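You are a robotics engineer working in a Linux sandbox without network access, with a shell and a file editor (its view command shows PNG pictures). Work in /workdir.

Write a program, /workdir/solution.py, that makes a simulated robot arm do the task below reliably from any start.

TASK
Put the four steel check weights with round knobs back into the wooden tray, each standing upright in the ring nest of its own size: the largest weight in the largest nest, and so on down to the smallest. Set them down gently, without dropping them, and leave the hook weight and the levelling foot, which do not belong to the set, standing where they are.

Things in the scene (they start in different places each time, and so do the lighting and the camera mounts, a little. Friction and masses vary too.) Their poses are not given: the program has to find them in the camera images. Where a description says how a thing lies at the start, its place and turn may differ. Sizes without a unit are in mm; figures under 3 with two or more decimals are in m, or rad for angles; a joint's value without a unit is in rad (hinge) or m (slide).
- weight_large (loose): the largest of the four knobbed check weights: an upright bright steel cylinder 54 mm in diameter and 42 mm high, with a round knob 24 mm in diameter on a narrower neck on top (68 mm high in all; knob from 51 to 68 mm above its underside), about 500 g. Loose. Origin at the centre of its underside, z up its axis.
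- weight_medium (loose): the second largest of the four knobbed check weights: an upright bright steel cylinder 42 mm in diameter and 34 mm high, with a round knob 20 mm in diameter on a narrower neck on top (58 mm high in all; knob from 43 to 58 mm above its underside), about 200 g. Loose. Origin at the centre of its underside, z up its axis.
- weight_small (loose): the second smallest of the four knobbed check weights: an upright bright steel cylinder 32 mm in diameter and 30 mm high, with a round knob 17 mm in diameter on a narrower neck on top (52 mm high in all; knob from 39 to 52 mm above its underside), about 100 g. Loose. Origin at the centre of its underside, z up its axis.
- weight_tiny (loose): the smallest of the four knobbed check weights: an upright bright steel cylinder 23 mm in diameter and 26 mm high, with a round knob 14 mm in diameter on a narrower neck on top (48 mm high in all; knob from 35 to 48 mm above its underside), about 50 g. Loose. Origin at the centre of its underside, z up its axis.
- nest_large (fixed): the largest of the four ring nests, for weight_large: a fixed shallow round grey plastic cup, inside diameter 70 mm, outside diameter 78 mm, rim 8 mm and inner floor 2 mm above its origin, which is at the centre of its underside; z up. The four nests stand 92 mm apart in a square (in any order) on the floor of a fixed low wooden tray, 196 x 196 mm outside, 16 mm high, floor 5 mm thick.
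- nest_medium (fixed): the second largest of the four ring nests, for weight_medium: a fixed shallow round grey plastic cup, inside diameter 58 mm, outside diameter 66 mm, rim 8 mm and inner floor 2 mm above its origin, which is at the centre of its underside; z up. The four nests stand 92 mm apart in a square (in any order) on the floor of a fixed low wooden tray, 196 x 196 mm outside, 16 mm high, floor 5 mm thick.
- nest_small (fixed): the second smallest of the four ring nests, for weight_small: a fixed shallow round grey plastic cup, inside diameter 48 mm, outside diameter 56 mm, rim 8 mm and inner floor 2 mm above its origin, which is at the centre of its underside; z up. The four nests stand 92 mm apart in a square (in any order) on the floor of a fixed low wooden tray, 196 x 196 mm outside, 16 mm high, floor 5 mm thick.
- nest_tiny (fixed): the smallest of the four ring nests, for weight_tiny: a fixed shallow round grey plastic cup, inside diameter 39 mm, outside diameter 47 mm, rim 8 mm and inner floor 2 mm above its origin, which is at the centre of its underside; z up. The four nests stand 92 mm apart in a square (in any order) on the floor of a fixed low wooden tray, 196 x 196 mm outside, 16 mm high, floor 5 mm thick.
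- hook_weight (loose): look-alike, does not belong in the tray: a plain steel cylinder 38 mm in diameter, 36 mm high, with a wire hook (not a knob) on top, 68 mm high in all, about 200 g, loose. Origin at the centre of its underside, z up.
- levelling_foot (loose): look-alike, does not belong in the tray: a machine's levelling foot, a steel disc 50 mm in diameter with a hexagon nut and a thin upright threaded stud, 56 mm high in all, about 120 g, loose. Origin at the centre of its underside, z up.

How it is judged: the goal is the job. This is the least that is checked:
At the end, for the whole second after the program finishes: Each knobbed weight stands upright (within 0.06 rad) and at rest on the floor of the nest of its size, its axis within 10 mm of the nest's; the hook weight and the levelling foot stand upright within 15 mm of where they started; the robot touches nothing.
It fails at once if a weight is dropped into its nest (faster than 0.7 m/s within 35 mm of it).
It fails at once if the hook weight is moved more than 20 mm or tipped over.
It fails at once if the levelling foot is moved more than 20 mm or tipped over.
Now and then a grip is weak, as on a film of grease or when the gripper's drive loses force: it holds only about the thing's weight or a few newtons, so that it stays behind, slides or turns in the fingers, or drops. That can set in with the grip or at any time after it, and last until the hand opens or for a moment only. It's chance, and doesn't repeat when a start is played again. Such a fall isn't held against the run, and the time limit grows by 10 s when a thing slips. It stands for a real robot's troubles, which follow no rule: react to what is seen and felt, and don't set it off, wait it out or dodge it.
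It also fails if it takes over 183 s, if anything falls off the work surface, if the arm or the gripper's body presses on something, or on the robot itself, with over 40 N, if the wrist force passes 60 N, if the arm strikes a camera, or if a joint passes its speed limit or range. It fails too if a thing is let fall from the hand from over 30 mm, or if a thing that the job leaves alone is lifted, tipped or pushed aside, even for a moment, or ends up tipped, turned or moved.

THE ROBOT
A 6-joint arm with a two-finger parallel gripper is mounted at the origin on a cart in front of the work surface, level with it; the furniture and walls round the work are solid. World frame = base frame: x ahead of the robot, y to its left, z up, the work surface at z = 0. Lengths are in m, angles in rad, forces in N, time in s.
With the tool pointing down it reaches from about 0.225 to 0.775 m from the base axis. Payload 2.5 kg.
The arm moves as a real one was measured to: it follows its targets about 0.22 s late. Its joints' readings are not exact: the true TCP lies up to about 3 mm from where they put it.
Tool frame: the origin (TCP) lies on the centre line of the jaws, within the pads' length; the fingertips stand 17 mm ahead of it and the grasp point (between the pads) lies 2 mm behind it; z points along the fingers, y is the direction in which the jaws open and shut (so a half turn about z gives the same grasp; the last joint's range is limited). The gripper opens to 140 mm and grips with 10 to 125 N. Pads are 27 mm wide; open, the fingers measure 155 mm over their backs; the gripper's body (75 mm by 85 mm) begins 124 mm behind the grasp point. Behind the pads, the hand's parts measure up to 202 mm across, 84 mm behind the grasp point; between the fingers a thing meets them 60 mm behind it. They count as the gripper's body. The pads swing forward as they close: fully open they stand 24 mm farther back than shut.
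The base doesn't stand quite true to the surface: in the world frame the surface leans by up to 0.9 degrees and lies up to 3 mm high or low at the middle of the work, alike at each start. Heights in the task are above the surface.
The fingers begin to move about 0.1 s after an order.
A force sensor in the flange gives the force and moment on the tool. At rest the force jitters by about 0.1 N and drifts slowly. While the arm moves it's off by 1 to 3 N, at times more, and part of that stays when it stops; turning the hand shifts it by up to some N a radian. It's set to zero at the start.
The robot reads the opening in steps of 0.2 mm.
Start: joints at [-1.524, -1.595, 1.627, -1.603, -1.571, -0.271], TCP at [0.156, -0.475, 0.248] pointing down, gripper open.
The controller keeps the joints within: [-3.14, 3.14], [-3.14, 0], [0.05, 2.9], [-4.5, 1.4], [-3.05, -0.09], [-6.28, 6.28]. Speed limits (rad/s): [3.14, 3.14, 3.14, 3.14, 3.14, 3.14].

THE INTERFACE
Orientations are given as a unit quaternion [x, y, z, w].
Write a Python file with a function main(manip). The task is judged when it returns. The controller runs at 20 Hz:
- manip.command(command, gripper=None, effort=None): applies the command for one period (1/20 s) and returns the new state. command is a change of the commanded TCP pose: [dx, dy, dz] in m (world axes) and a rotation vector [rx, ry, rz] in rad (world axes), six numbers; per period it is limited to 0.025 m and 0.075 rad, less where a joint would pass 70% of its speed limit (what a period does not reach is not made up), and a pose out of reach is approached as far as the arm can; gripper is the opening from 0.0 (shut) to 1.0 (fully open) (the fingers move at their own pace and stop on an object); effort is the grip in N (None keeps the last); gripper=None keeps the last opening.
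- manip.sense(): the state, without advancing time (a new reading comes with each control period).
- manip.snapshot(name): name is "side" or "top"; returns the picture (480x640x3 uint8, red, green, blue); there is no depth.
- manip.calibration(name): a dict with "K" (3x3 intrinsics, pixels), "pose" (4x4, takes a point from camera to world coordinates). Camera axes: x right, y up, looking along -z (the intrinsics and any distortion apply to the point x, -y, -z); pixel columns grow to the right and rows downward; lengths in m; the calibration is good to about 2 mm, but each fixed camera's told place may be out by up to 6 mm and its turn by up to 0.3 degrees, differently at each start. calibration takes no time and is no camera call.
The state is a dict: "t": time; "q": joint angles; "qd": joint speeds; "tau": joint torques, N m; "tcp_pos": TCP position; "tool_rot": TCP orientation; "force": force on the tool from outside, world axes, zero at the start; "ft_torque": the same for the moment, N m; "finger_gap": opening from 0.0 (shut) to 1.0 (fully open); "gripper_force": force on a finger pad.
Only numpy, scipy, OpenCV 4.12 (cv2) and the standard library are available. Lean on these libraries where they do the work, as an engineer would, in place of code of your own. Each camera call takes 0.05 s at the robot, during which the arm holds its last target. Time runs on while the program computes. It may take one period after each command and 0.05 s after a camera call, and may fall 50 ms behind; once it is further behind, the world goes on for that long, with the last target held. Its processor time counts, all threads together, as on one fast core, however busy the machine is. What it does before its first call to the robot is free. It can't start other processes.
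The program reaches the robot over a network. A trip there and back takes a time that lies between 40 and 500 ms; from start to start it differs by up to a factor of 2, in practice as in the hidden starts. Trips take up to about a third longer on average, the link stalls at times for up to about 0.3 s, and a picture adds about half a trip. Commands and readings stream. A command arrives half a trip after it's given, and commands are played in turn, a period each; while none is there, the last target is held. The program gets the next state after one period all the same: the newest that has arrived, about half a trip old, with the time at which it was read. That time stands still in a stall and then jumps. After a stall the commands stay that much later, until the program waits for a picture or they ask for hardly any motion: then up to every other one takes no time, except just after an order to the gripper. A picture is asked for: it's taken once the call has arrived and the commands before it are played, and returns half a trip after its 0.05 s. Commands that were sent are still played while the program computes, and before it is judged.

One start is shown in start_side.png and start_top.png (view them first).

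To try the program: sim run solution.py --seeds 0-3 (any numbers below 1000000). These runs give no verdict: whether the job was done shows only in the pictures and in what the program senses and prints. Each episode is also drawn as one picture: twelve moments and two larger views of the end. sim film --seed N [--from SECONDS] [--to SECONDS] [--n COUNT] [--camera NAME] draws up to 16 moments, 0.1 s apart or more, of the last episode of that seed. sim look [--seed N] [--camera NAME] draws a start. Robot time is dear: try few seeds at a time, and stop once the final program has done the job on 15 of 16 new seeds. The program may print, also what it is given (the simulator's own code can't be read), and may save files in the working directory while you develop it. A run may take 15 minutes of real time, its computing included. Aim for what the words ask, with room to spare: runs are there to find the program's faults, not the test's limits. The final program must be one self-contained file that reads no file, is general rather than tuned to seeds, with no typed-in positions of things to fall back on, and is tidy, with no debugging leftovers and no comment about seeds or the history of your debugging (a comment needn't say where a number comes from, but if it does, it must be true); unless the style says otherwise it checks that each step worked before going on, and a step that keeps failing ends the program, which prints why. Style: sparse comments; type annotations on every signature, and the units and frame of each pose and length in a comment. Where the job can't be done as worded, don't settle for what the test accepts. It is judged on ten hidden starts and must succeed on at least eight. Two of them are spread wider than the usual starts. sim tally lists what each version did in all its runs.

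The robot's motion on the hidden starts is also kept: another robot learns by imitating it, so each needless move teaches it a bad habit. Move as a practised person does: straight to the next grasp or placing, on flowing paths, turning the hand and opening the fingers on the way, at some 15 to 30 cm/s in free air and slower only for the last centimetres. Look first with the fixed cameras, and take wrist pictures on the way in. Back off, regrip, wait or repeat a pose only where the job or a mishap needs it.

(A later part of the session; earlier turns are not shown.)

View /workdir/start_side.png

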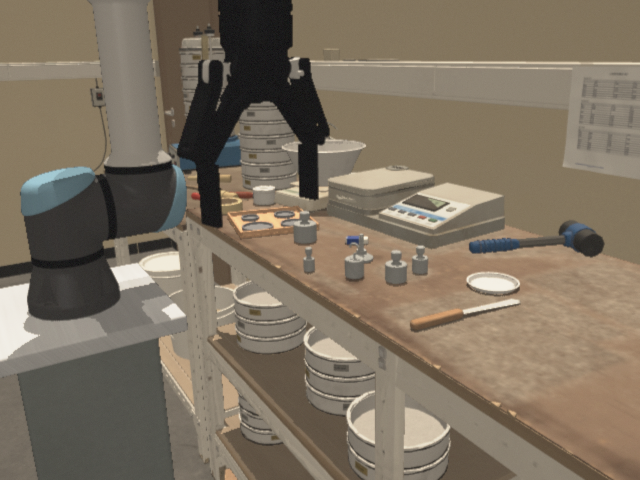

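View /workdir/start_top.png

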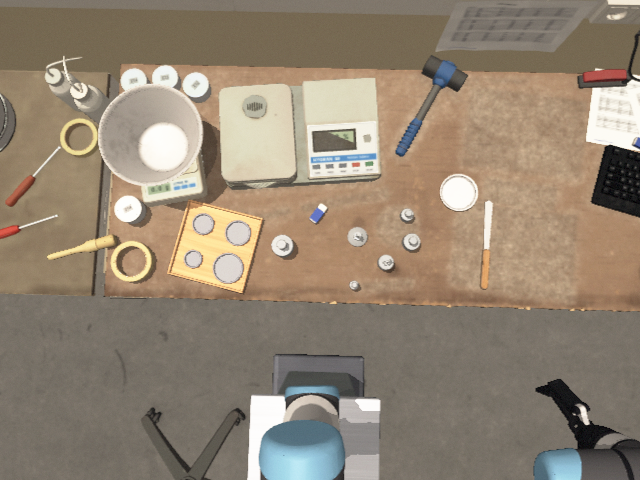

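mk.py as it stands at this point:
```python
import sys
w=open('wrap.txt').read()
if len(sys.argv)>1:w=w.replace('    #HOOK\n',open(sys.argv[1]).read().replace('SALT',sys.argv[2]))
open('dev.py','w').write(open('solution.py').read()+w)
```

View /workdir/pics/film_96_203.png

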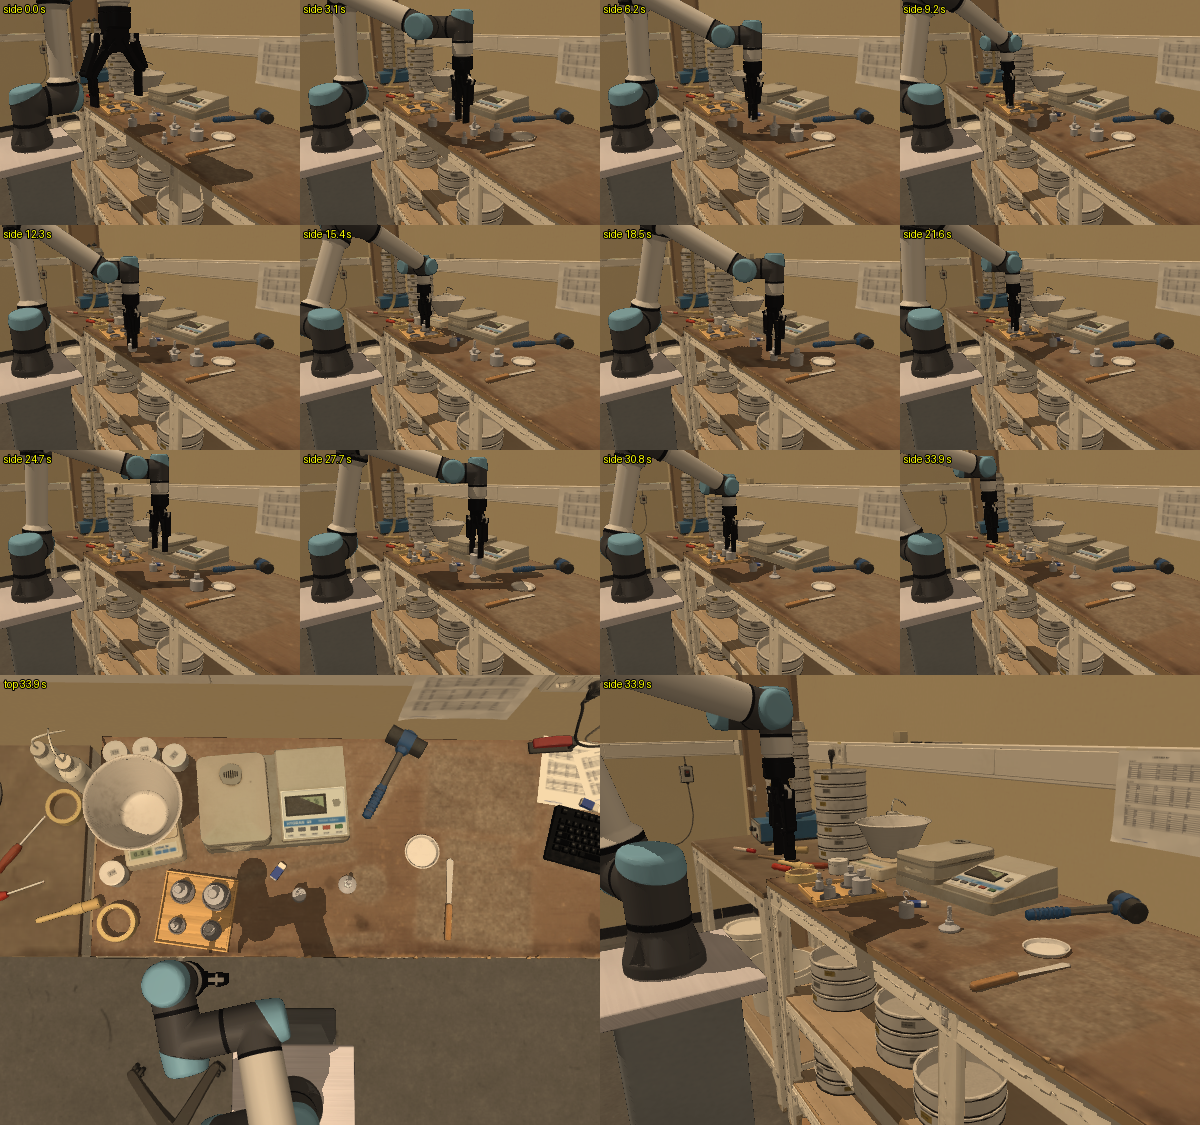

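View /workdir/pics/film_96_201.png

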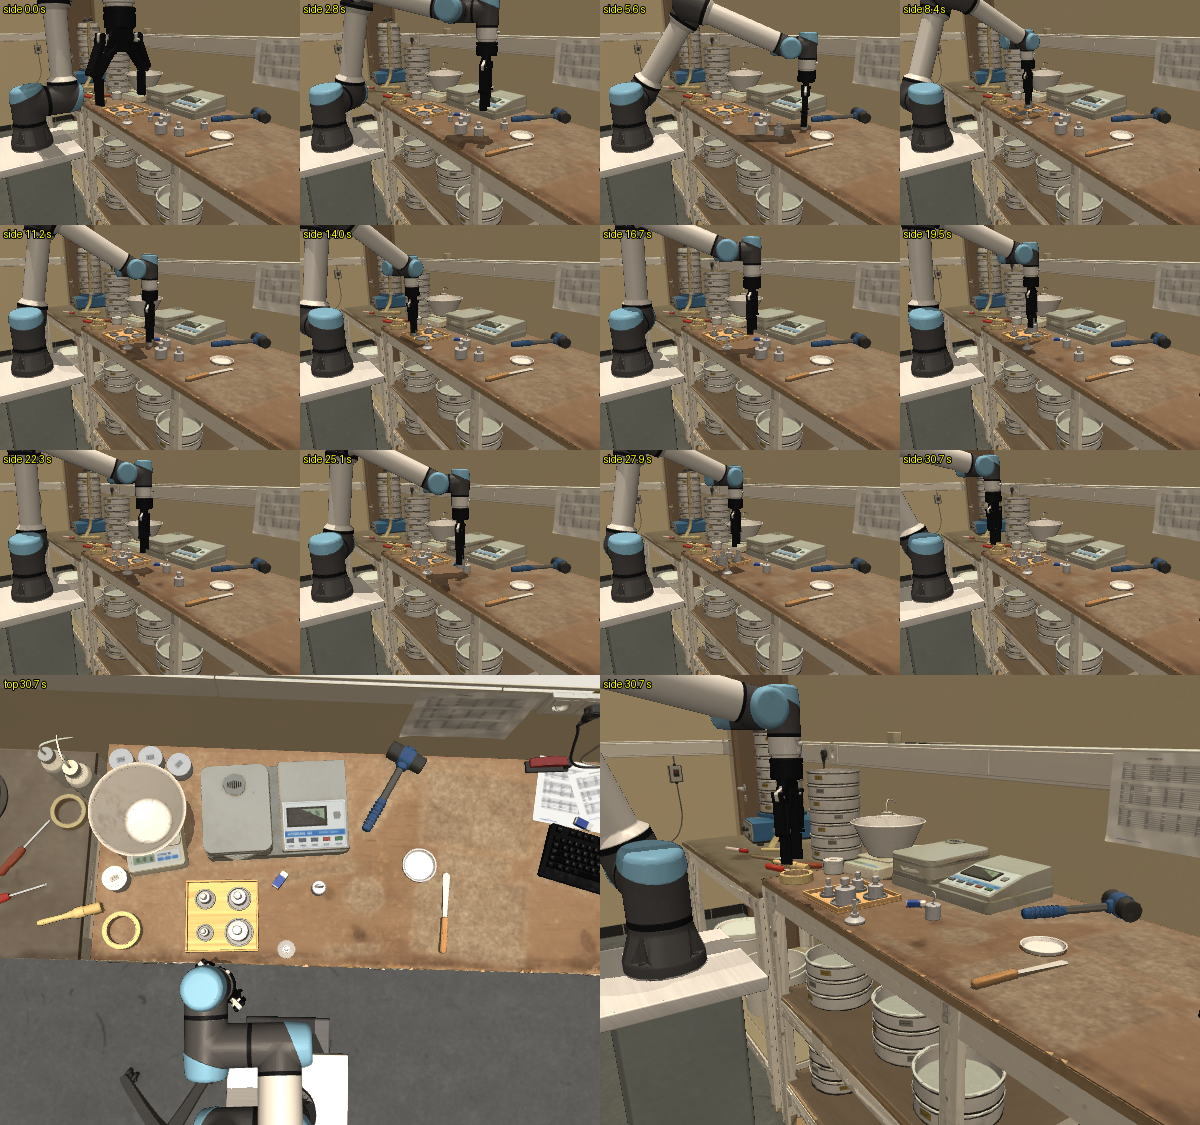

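```bash
cd /workdir && cat rl.py wrap.txt; python3 mk.py && sim run dev.py --seeds 203; ls -t data | head -2
```

```text
import pickle,glob,sys,numpy as np,cv2
np.set_printoptions(precision=1,suppress=True,linewidth=200)
def load(key):return pickle.load(open(glob.glob('/workdir/data/run_*%s*.pkl'%key)[0],'rb'))
def show(L,a,b,k=1):
    cmd=np.array([0.15624405,-0.47496969,0.24819886])+np.cumsum([s['c'][:3] for s in L],0)
    for i in range(a,min(b,len(L)),k):s=L[i];print(i,'%.2f'%s['t'],cmd[i]*1e3,(s['tcp_pos']-cmd[i])*1e3,s['g'] and round(s['g']*140),'gap %.1f gf %.1f'%(s['finger_gap']*140,s['gripper_force']),s['force'])

import pickle as _p, time as _t, traceback as _tb
_main=main
class _Log:
    def __init__(s,m): s.m=m;s.L=[];s.pics=[];s.ev=[];s.job=None
    def sense(s): return s.m.sense()
    def calibration(s,n): return s.m.calibration(n)
    def snapshot(s,n):
        p=s.m.snapshot(n);s.pics.append((p,s.m.sense()));return p
    def command(s,c,g=None,e=None):
        st=s.m.command(c,g,e);s.L.append(dict(st,c=c,g=g));return st
def _trace(cls,name,log):
    f=getattr(cls,name)
    def g(self,*a,**k):
        log.ev.append((name,len(log.L),log.m.sense()['t']));return f(self,*a,**k)
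    setattr(cls,name,g)
def main(manip):
    np.set_printoptions(precision=1,suppress=True)
    log=_Log(manip)
    for n in ('pick','grip','carry','release','look_again','stand_up','reassess'):_trace(Job,n,log)
    c=Camera.correct
    def cor(self,seen,true):print('cap',(true*1e3).round(),(true-seen)[:2]*1e3);return c(self,seen,true)
    Camera.correct=cor
    st=Changes.still_there;se=Changes.search
    def still(self,w):
        r=st(self,w);sc,t=self.match(w.shape,w.xy,[None],8,1);print('  near',w.shape.name,w.felt_floor,bool(r),'%.2f'%sc,(t.xy-w.nest)*1e3);return r
    def search(self,s):
        r=se(self,s);print('  search',s.name,'%.2f'%r[0],r[1].xy*1e3,r[1].heading);return r
    Changes.still_there=still;Changes.search=search
    fn='/workdir/data/run_%d.pkl'%_t.time_ns();print(fn[-16:]);cal=manip.calibration('top')
    def dump():_p.dump((log.L,log.pics,log.ev,cal),open(fn,'wb'))
    up=Scene.update
    def update(*a):dump();return up(*a)
    Scene.update=update
    #HOOK
    try:_main(log)
    except Exception:print(_tb.format_exc())
    finally:dump()
seed 203: ran (34.33 s, 0.98 s of it while the program computed)
  peaks (forces smoothed over 0.04 s; joint_speed as a share of its limit): {'wrist_N': 11.58, 'joint_speed': 0.19}
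  printed:
    703494381651.pkl
    cap [ 434. -259.  469.] [ 2.  -4.8]
    cap [461. 315. 403.] [ 1.5 -1.3]
      near large weight True True 1.38 [-2.  2.]
      near medium weight True True 1.30 [0. 1.]
      near small weight True True 0.56 [0. 2.]
      near tiny weight True True 1.03 [-2.  3.]
    all four weights stand in their nests
seed 203 drawn, picture: /workdir/pics/film_97_203.png
1 run
run_1799227703494381651.pkl
run_1799227288822841617.pkl
```

```bash
cd /workdir && sim run solution.py --seeds 204-209
```

```text
seed 204: ran (35.03 s, 0.77 s of it while the program computed)
  peaks (forces smoothed over 0.04 s; joint_speed as a share of its limit): {'wrist_N': 9.06, 'joint_speed': 0.2}
  printed:
    all four weights stand in their nests
seed 205: ran (30.71 s, 0.92 s of it while the program computed)
  peaks (forces smoothed over 0.04 s; joint_speed as a share of its limit): {'wrist_N': 11.62, 'joint_speed': 0.2}
  printed:
    all four weights stand in their nests
seed 206: ran (32.15 s, 0.78 s of it while the program computed)
  peaks (forces smoothed over 0.04 s; joint_speed as a share of its limit): {'wrist_N': 10.37, 'joint_speed': 0.19}
  printed:
    all four weights stand in their nests
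seed 207: ran (32.92 s, 0.92 s of it while the program computed)
  peaks (forces smoothed over 0.04 s; joint_speed as a share of its limit): {'wrist_N': 15.48, 'joint_speed': 0.2}
  printed:
    the grip on the large weight wavered
    all four weights stand in their nests
seed 208: ran (35.0 s, 1.0 s of it while the program computed)
  peaks (forces smoothed over 0.04 s; joint_speed as a share of its limit): {'wrist_N': 38.13, 'joint_speed': 0.2}
  printed:
    the grip on the tiny weight wavered
    the tiny weight slid in the fingers
    all four weights stand in their nests
seed 209: ran (29.31 s, 0.76 s of it while the program computed)
  peaks (forces smoothed over 0.04 s; joint_speed as a share of its limit): {'wrist_N': 10.5, 'joint_speed': 0.17}
  printed:
    all four weights stand in their nests
seed 204 drawn, picture: /workdir/pics/film_103_204.png
seed 205 drawn, picture: /workdir/pics/film_103_205.png
seed 206 drawn, picture: /workdir/pics/film_103_206.png
seed 207 drawn, picture: /workdir/pics/film_103_207.png
seed 208 drawn, picture: /workdir/pics/film_103_208.png
seed 209 drawn, picture: /workdir/pics/film_103_209.png
6 run
```

View /workdir/pics/film_103_208.png

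```bash
cd /workdir && sim run solution.py --seeds 210-215
```

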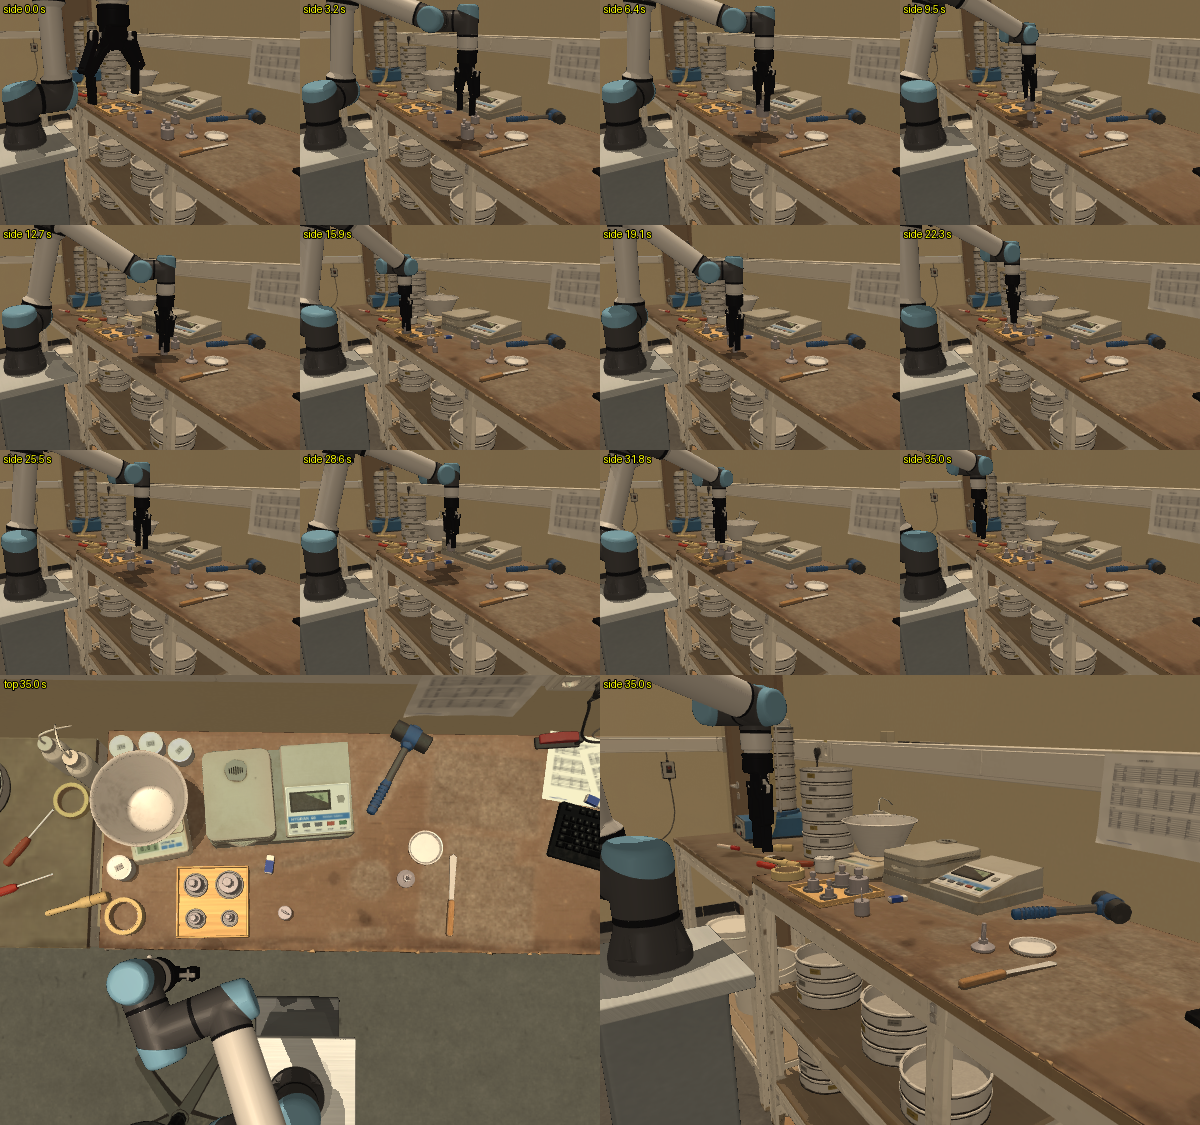

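```text
seed 210: ran (33.52 s, 0.91 s of it while the program computed)
  peaks (forces smoothed over 0.04 s; joint_speed as a share of its limit): {'wrist_N': 15.62, 'joint_speed': 0.18}
  printed:
    the grip on the small weight wavered
    the small weight slid in the fingers
    all four weights stand in their nests
seed 211: ran (32.52 s, 0.93 s of it while the program computed)
  peaks (forces smoothed over 0.04 s; joint_speed as a share of its limit): {'wrist_N': 17.22, 'joint_speed': 0.2}
  printed:
    all four weights stand in their nests
seed 212: ran (32.61 s, 0.88 s of it while the program computed)
  peaks (forces smoothed over 0.04 s; joint_speed as a share of its limit): {'wrist_N': 9.46, 'joint_speed': 0.19}
  printed:
    all four weights stand in their nests
seed 213: ran (39.09 s, 1.35 s of it while the program computed)
  peaks (forces smoothed over 0.04 s; joint_speed as a share of its limit): {'wrist_N': 17.72, 'joint_speed': 0.23}
  printed:
    the grip on the large weight wavered
    the large weight slid in the fingers
    the grip on the tiny weight wavered
    the tiny weight slipped out: looking again
    all four weights stand in their nests
seed 214: ran (34.47 s, 0.83 s of it while the program computed)
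  peaks (forces smoothed over 0.04 s; joint_speed as a share of its limit): {'wrist_N': 10.69, 'joint_speed': 0.2}
  printed:
    all four weights stand in their nests
seed 215: ran (30.83 s, 0.88 s of it while the program computed)
  peaks (forces smoothed over 0.04 s; joint_speed as a share of its limit): {'wrist_N': 13.18, 'joint_speed': 0.21}
  printed:
    all four weights stand in their nests
seed 210 drawn, picture: /workdir/pics/film_109_210.png
seed 211 drawn, picture: /workdir/pics/film_109_211.png
seed 212 drawn, picture: /workdir/pics/film_109_212.png
seed 213 drawn, picture: /workdir/pics/film_109_213.png
seed 214 drawn, picture: /workdir/pics/film_109_214.png
seed 215 drawn, picture: /workdir/pics/film_109_215.png
6 run
```

View /workdir/pics/film_109_213.png

```bash
cd /workdir && for s in $(seq 200 215); do sim look --seed $s --camera top; done; python3 -c "
import cv2;print(cv2.imread('pics/film_109_213.png').shape)"
```

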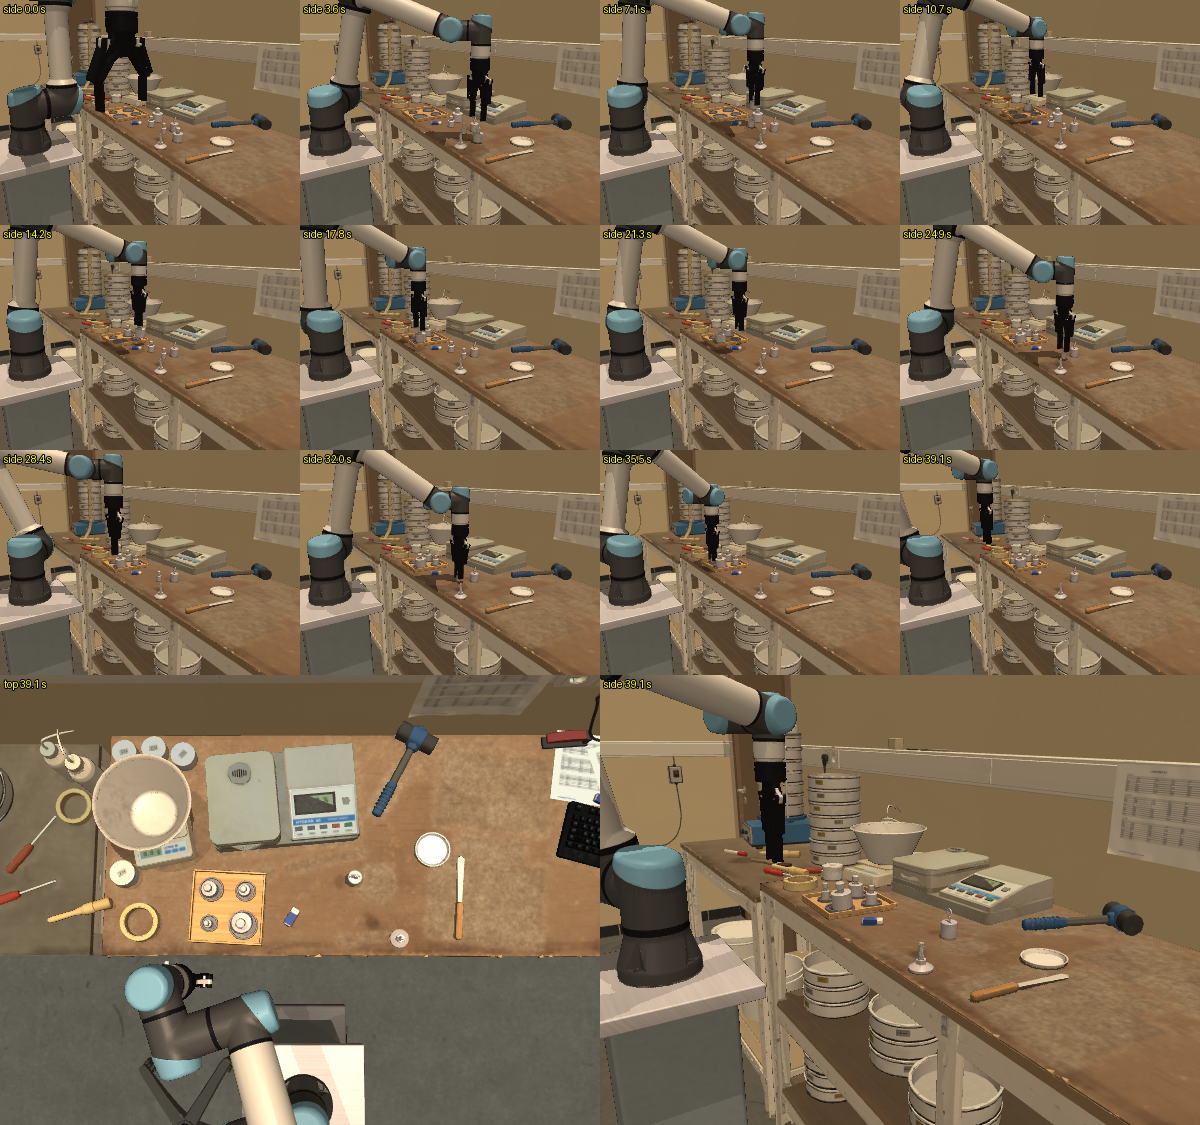

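```text
picture: /workdir/pics/look_3.png
picture: /workdir/pics/look_4.png
picture: /workdir/pics/look_5.png
picture: /workdir/pics/look_6.png
picture: /workdir/pics/look_7.png
picture: /workdir/pics/look_8.png
picture: /workdir/pics/look_9.png
picture: /workdir/pics/look_10.png
picture: /workdir/pics/look_11.png
picture: /workdir/pics/look_12.png
picture: /workdir/pics/look_13.png
picture: /workdir/pics/look_14.png
picture: /workdir/pics/look_15.png
picture: /workdir/pics/look_16.png
picture: /workdir/pics/look_17.png
picture: /workdir/pics/look_18.png
(1125, 1200, 3)
```

```bash
cd /workdir && python3 - <<'E'
import cv2,glob,numpy as np
T=[];Df=[];S=[]
for i,s in enumerate(range(200,216)):
    f=[p for p in glob.glob(f'pics/film_*_{s}.png') if '_97_' not in p][0]
    im=cv2.imread(f);end=im[675:,:600];st=cv2.imread(f'pics/look_{i+3}.png')
    st=cv2.resize(st,(600,450),interpolation=cv2.INTER_AREA)
    t=cv2.resize(end[175:295,140:290],None,fx=2.6,fy=2.6,interpolation=cv2.INTER_CUBIC);cv2.putText(t,str(s),(4,18),0,.6,(0,255,255),2);T.append(t)
    a,b=(cv2.cvtColor(x[160:300,130:480],cv2.COLOR_BGR2GRAY) for x in (st,end))
    d=cv2.resize(np.dstack([b,b,a]),None,fx=1.5,fy=1.5,interpolation=cv2.INTER_CUBIC);cv2.putText(d,str(s),(4,18),0,.6,(0,255,255),2);Df.append(d)
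cv2.imwrite('ends.png',np.vstack([np.hstack(T[i:i+4]) for i in range(0,16,4)]))
Df+= [Df[0]*0]*2
cv2.imwrite('diffs.png',np.vstack([np.hstack(Df[i:i+3]) for i in range(0,18,3)]))
E
sim tally
```

View /workdir/ends.png

View /workdir/diffs.png

```text
version 1, cap.py: 2 runs, on seeds 0-1; peak wrist force 0 N, highest fall 0 mm, largest shift of a thing to be left alone 0 mm
version 2, cap.py: 62 runs, on seeds 2-23,100-139; peak wrist force 0 N, highest fall 0 mm, largest shift of a thing to be left alone 0 mm
version 3, exp1.py: 2 runs, on seeds 0-1; peak wrist force 46 N, highest fall 0 mm, largest shift of a thing to be left alone 1 mm
version 4, exp2.py: 2 runs, on seeds 2-3; peak wrist force 62 N, highest fall 51 mm, largest shift of a thing to be left alone 0 mm
version 5, dev.py: 4 runs, on seeds 0-3; peak wrist force 60 N, highest fall 0 mm, largest shift of a thing to be left alone 0 mm
version 6, dev.py: 4 runs, on seeds 2-5; peak wrist force 15 N, highest fall 68 mm, largest shift of a thing to be left alone 0 mm
version 7, dev.py: 4 runs, on seeds 2-5; peak wrist force 52 N, highest fall 73 mm, largest shift of a thing to be left alone 0 mm
version 8, dev.py: 8 runs, on seeds 30-37; peak wrist force 27 N, highest fall 0 mm, largest shift of a thing to be left alone 0 mm
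version 9, dev.py: 4 runs, on seeds 40-43; peak wrist force 25 N, highest fall 65 mm, largest shift of a thing to be left alone 0 mm
version 10, solution.py as it stands: 16 runs, on seeds 200-215; peak wrist force 38 N, highest fall 0 mm, largest shift of a thing to be left alone 0 mm
version 11, dev.py: 1 runs, on seeds 203; peak wrist force 12 N, highest fall 0 mm, largest shift of a thing to be left alone 0 mm
```

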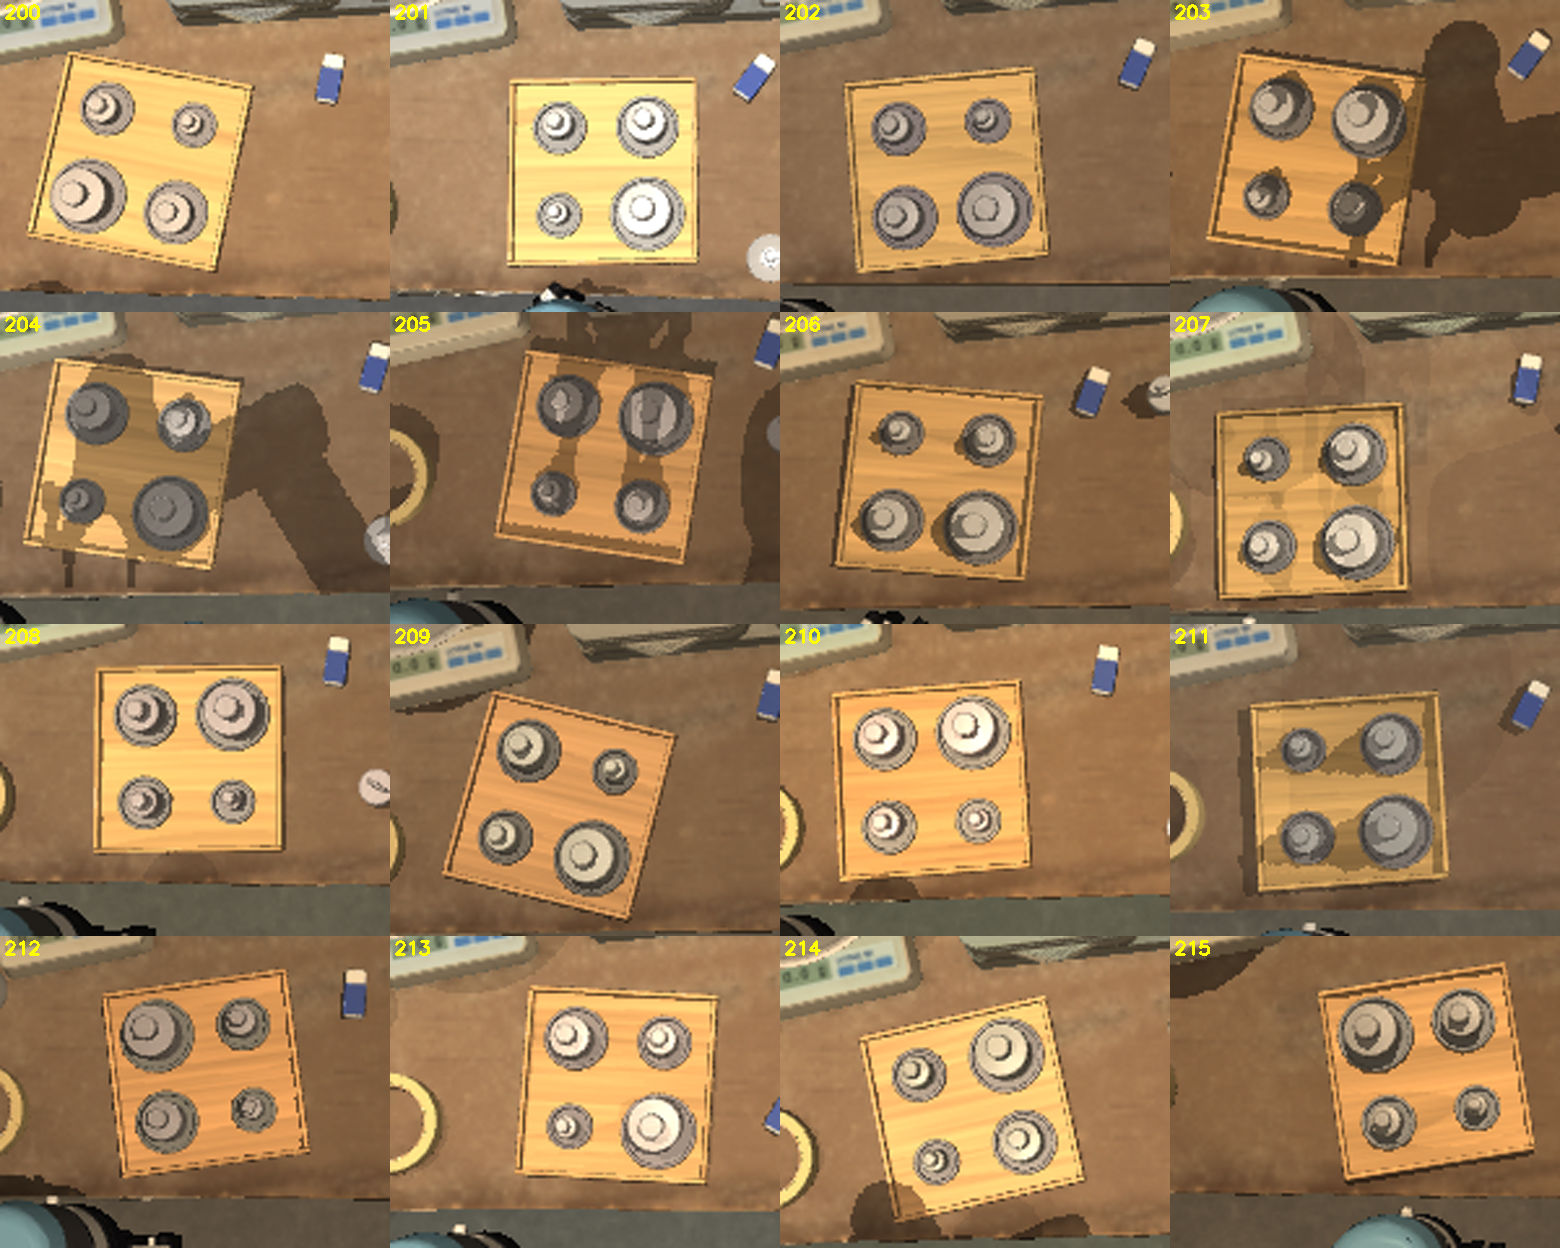

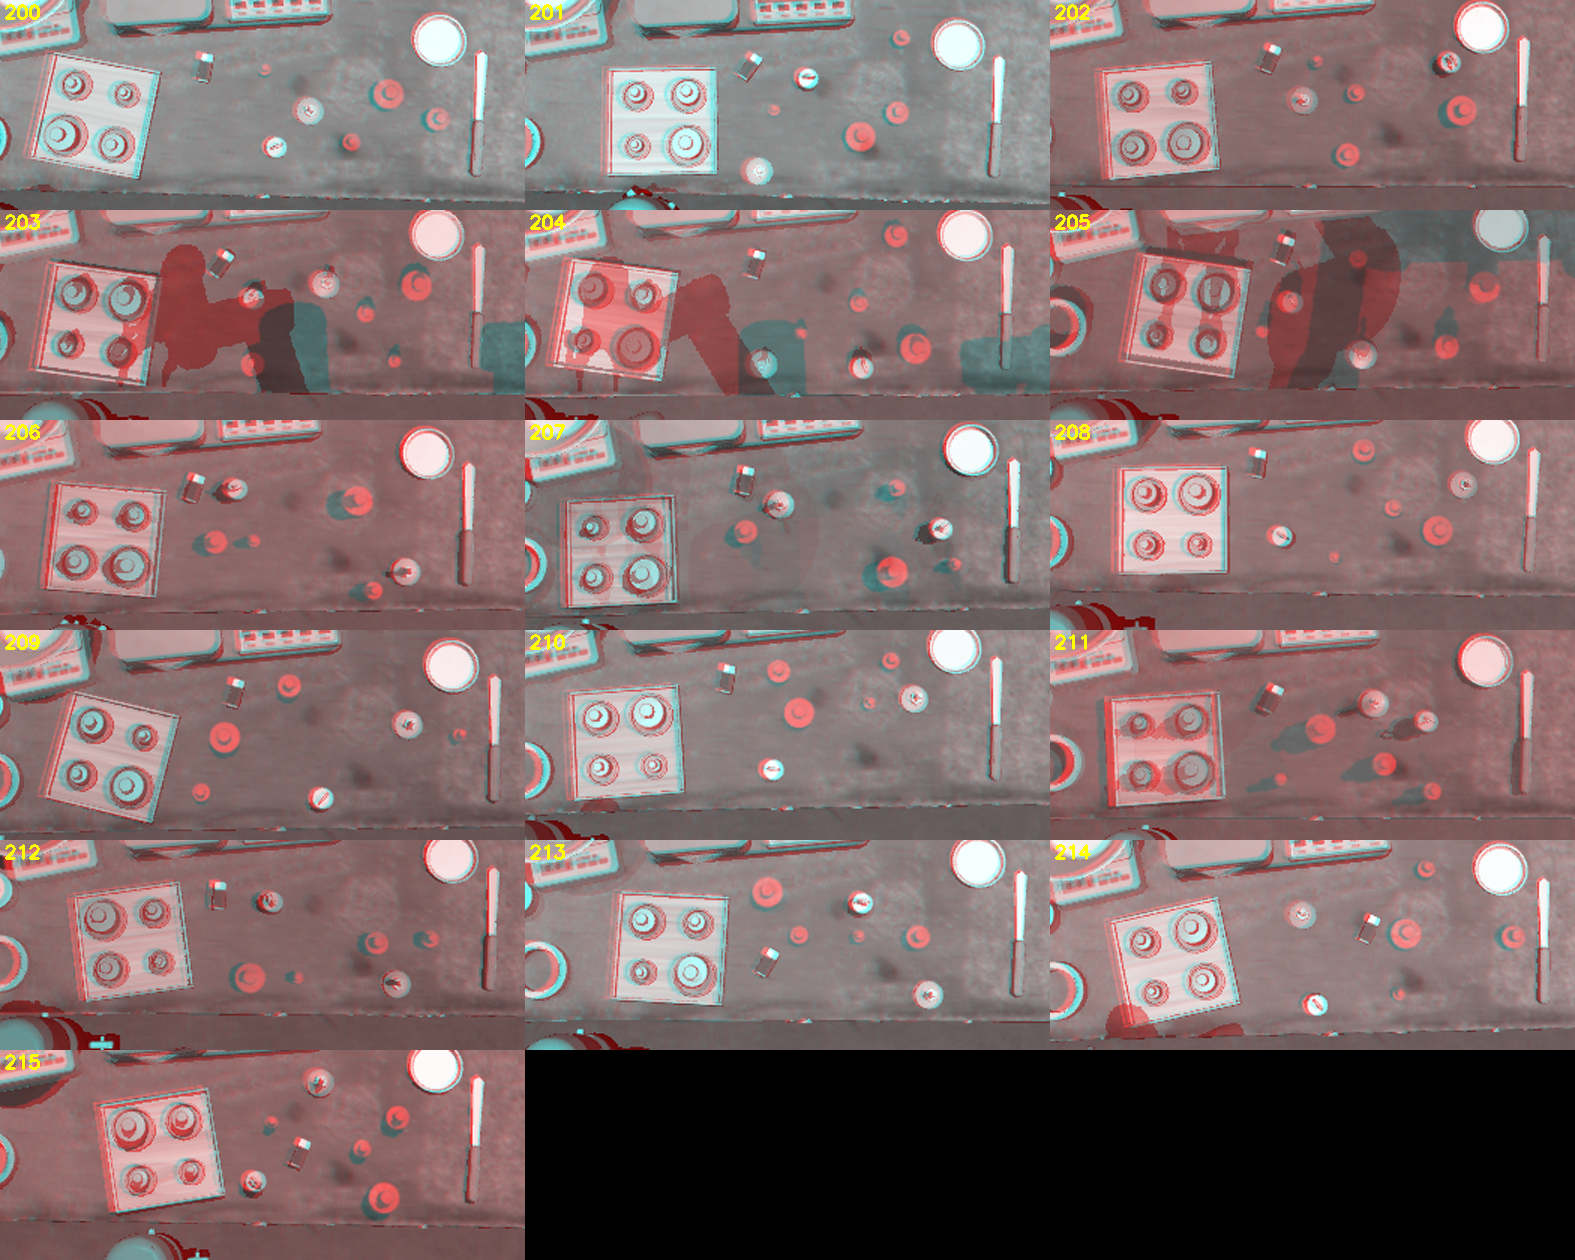

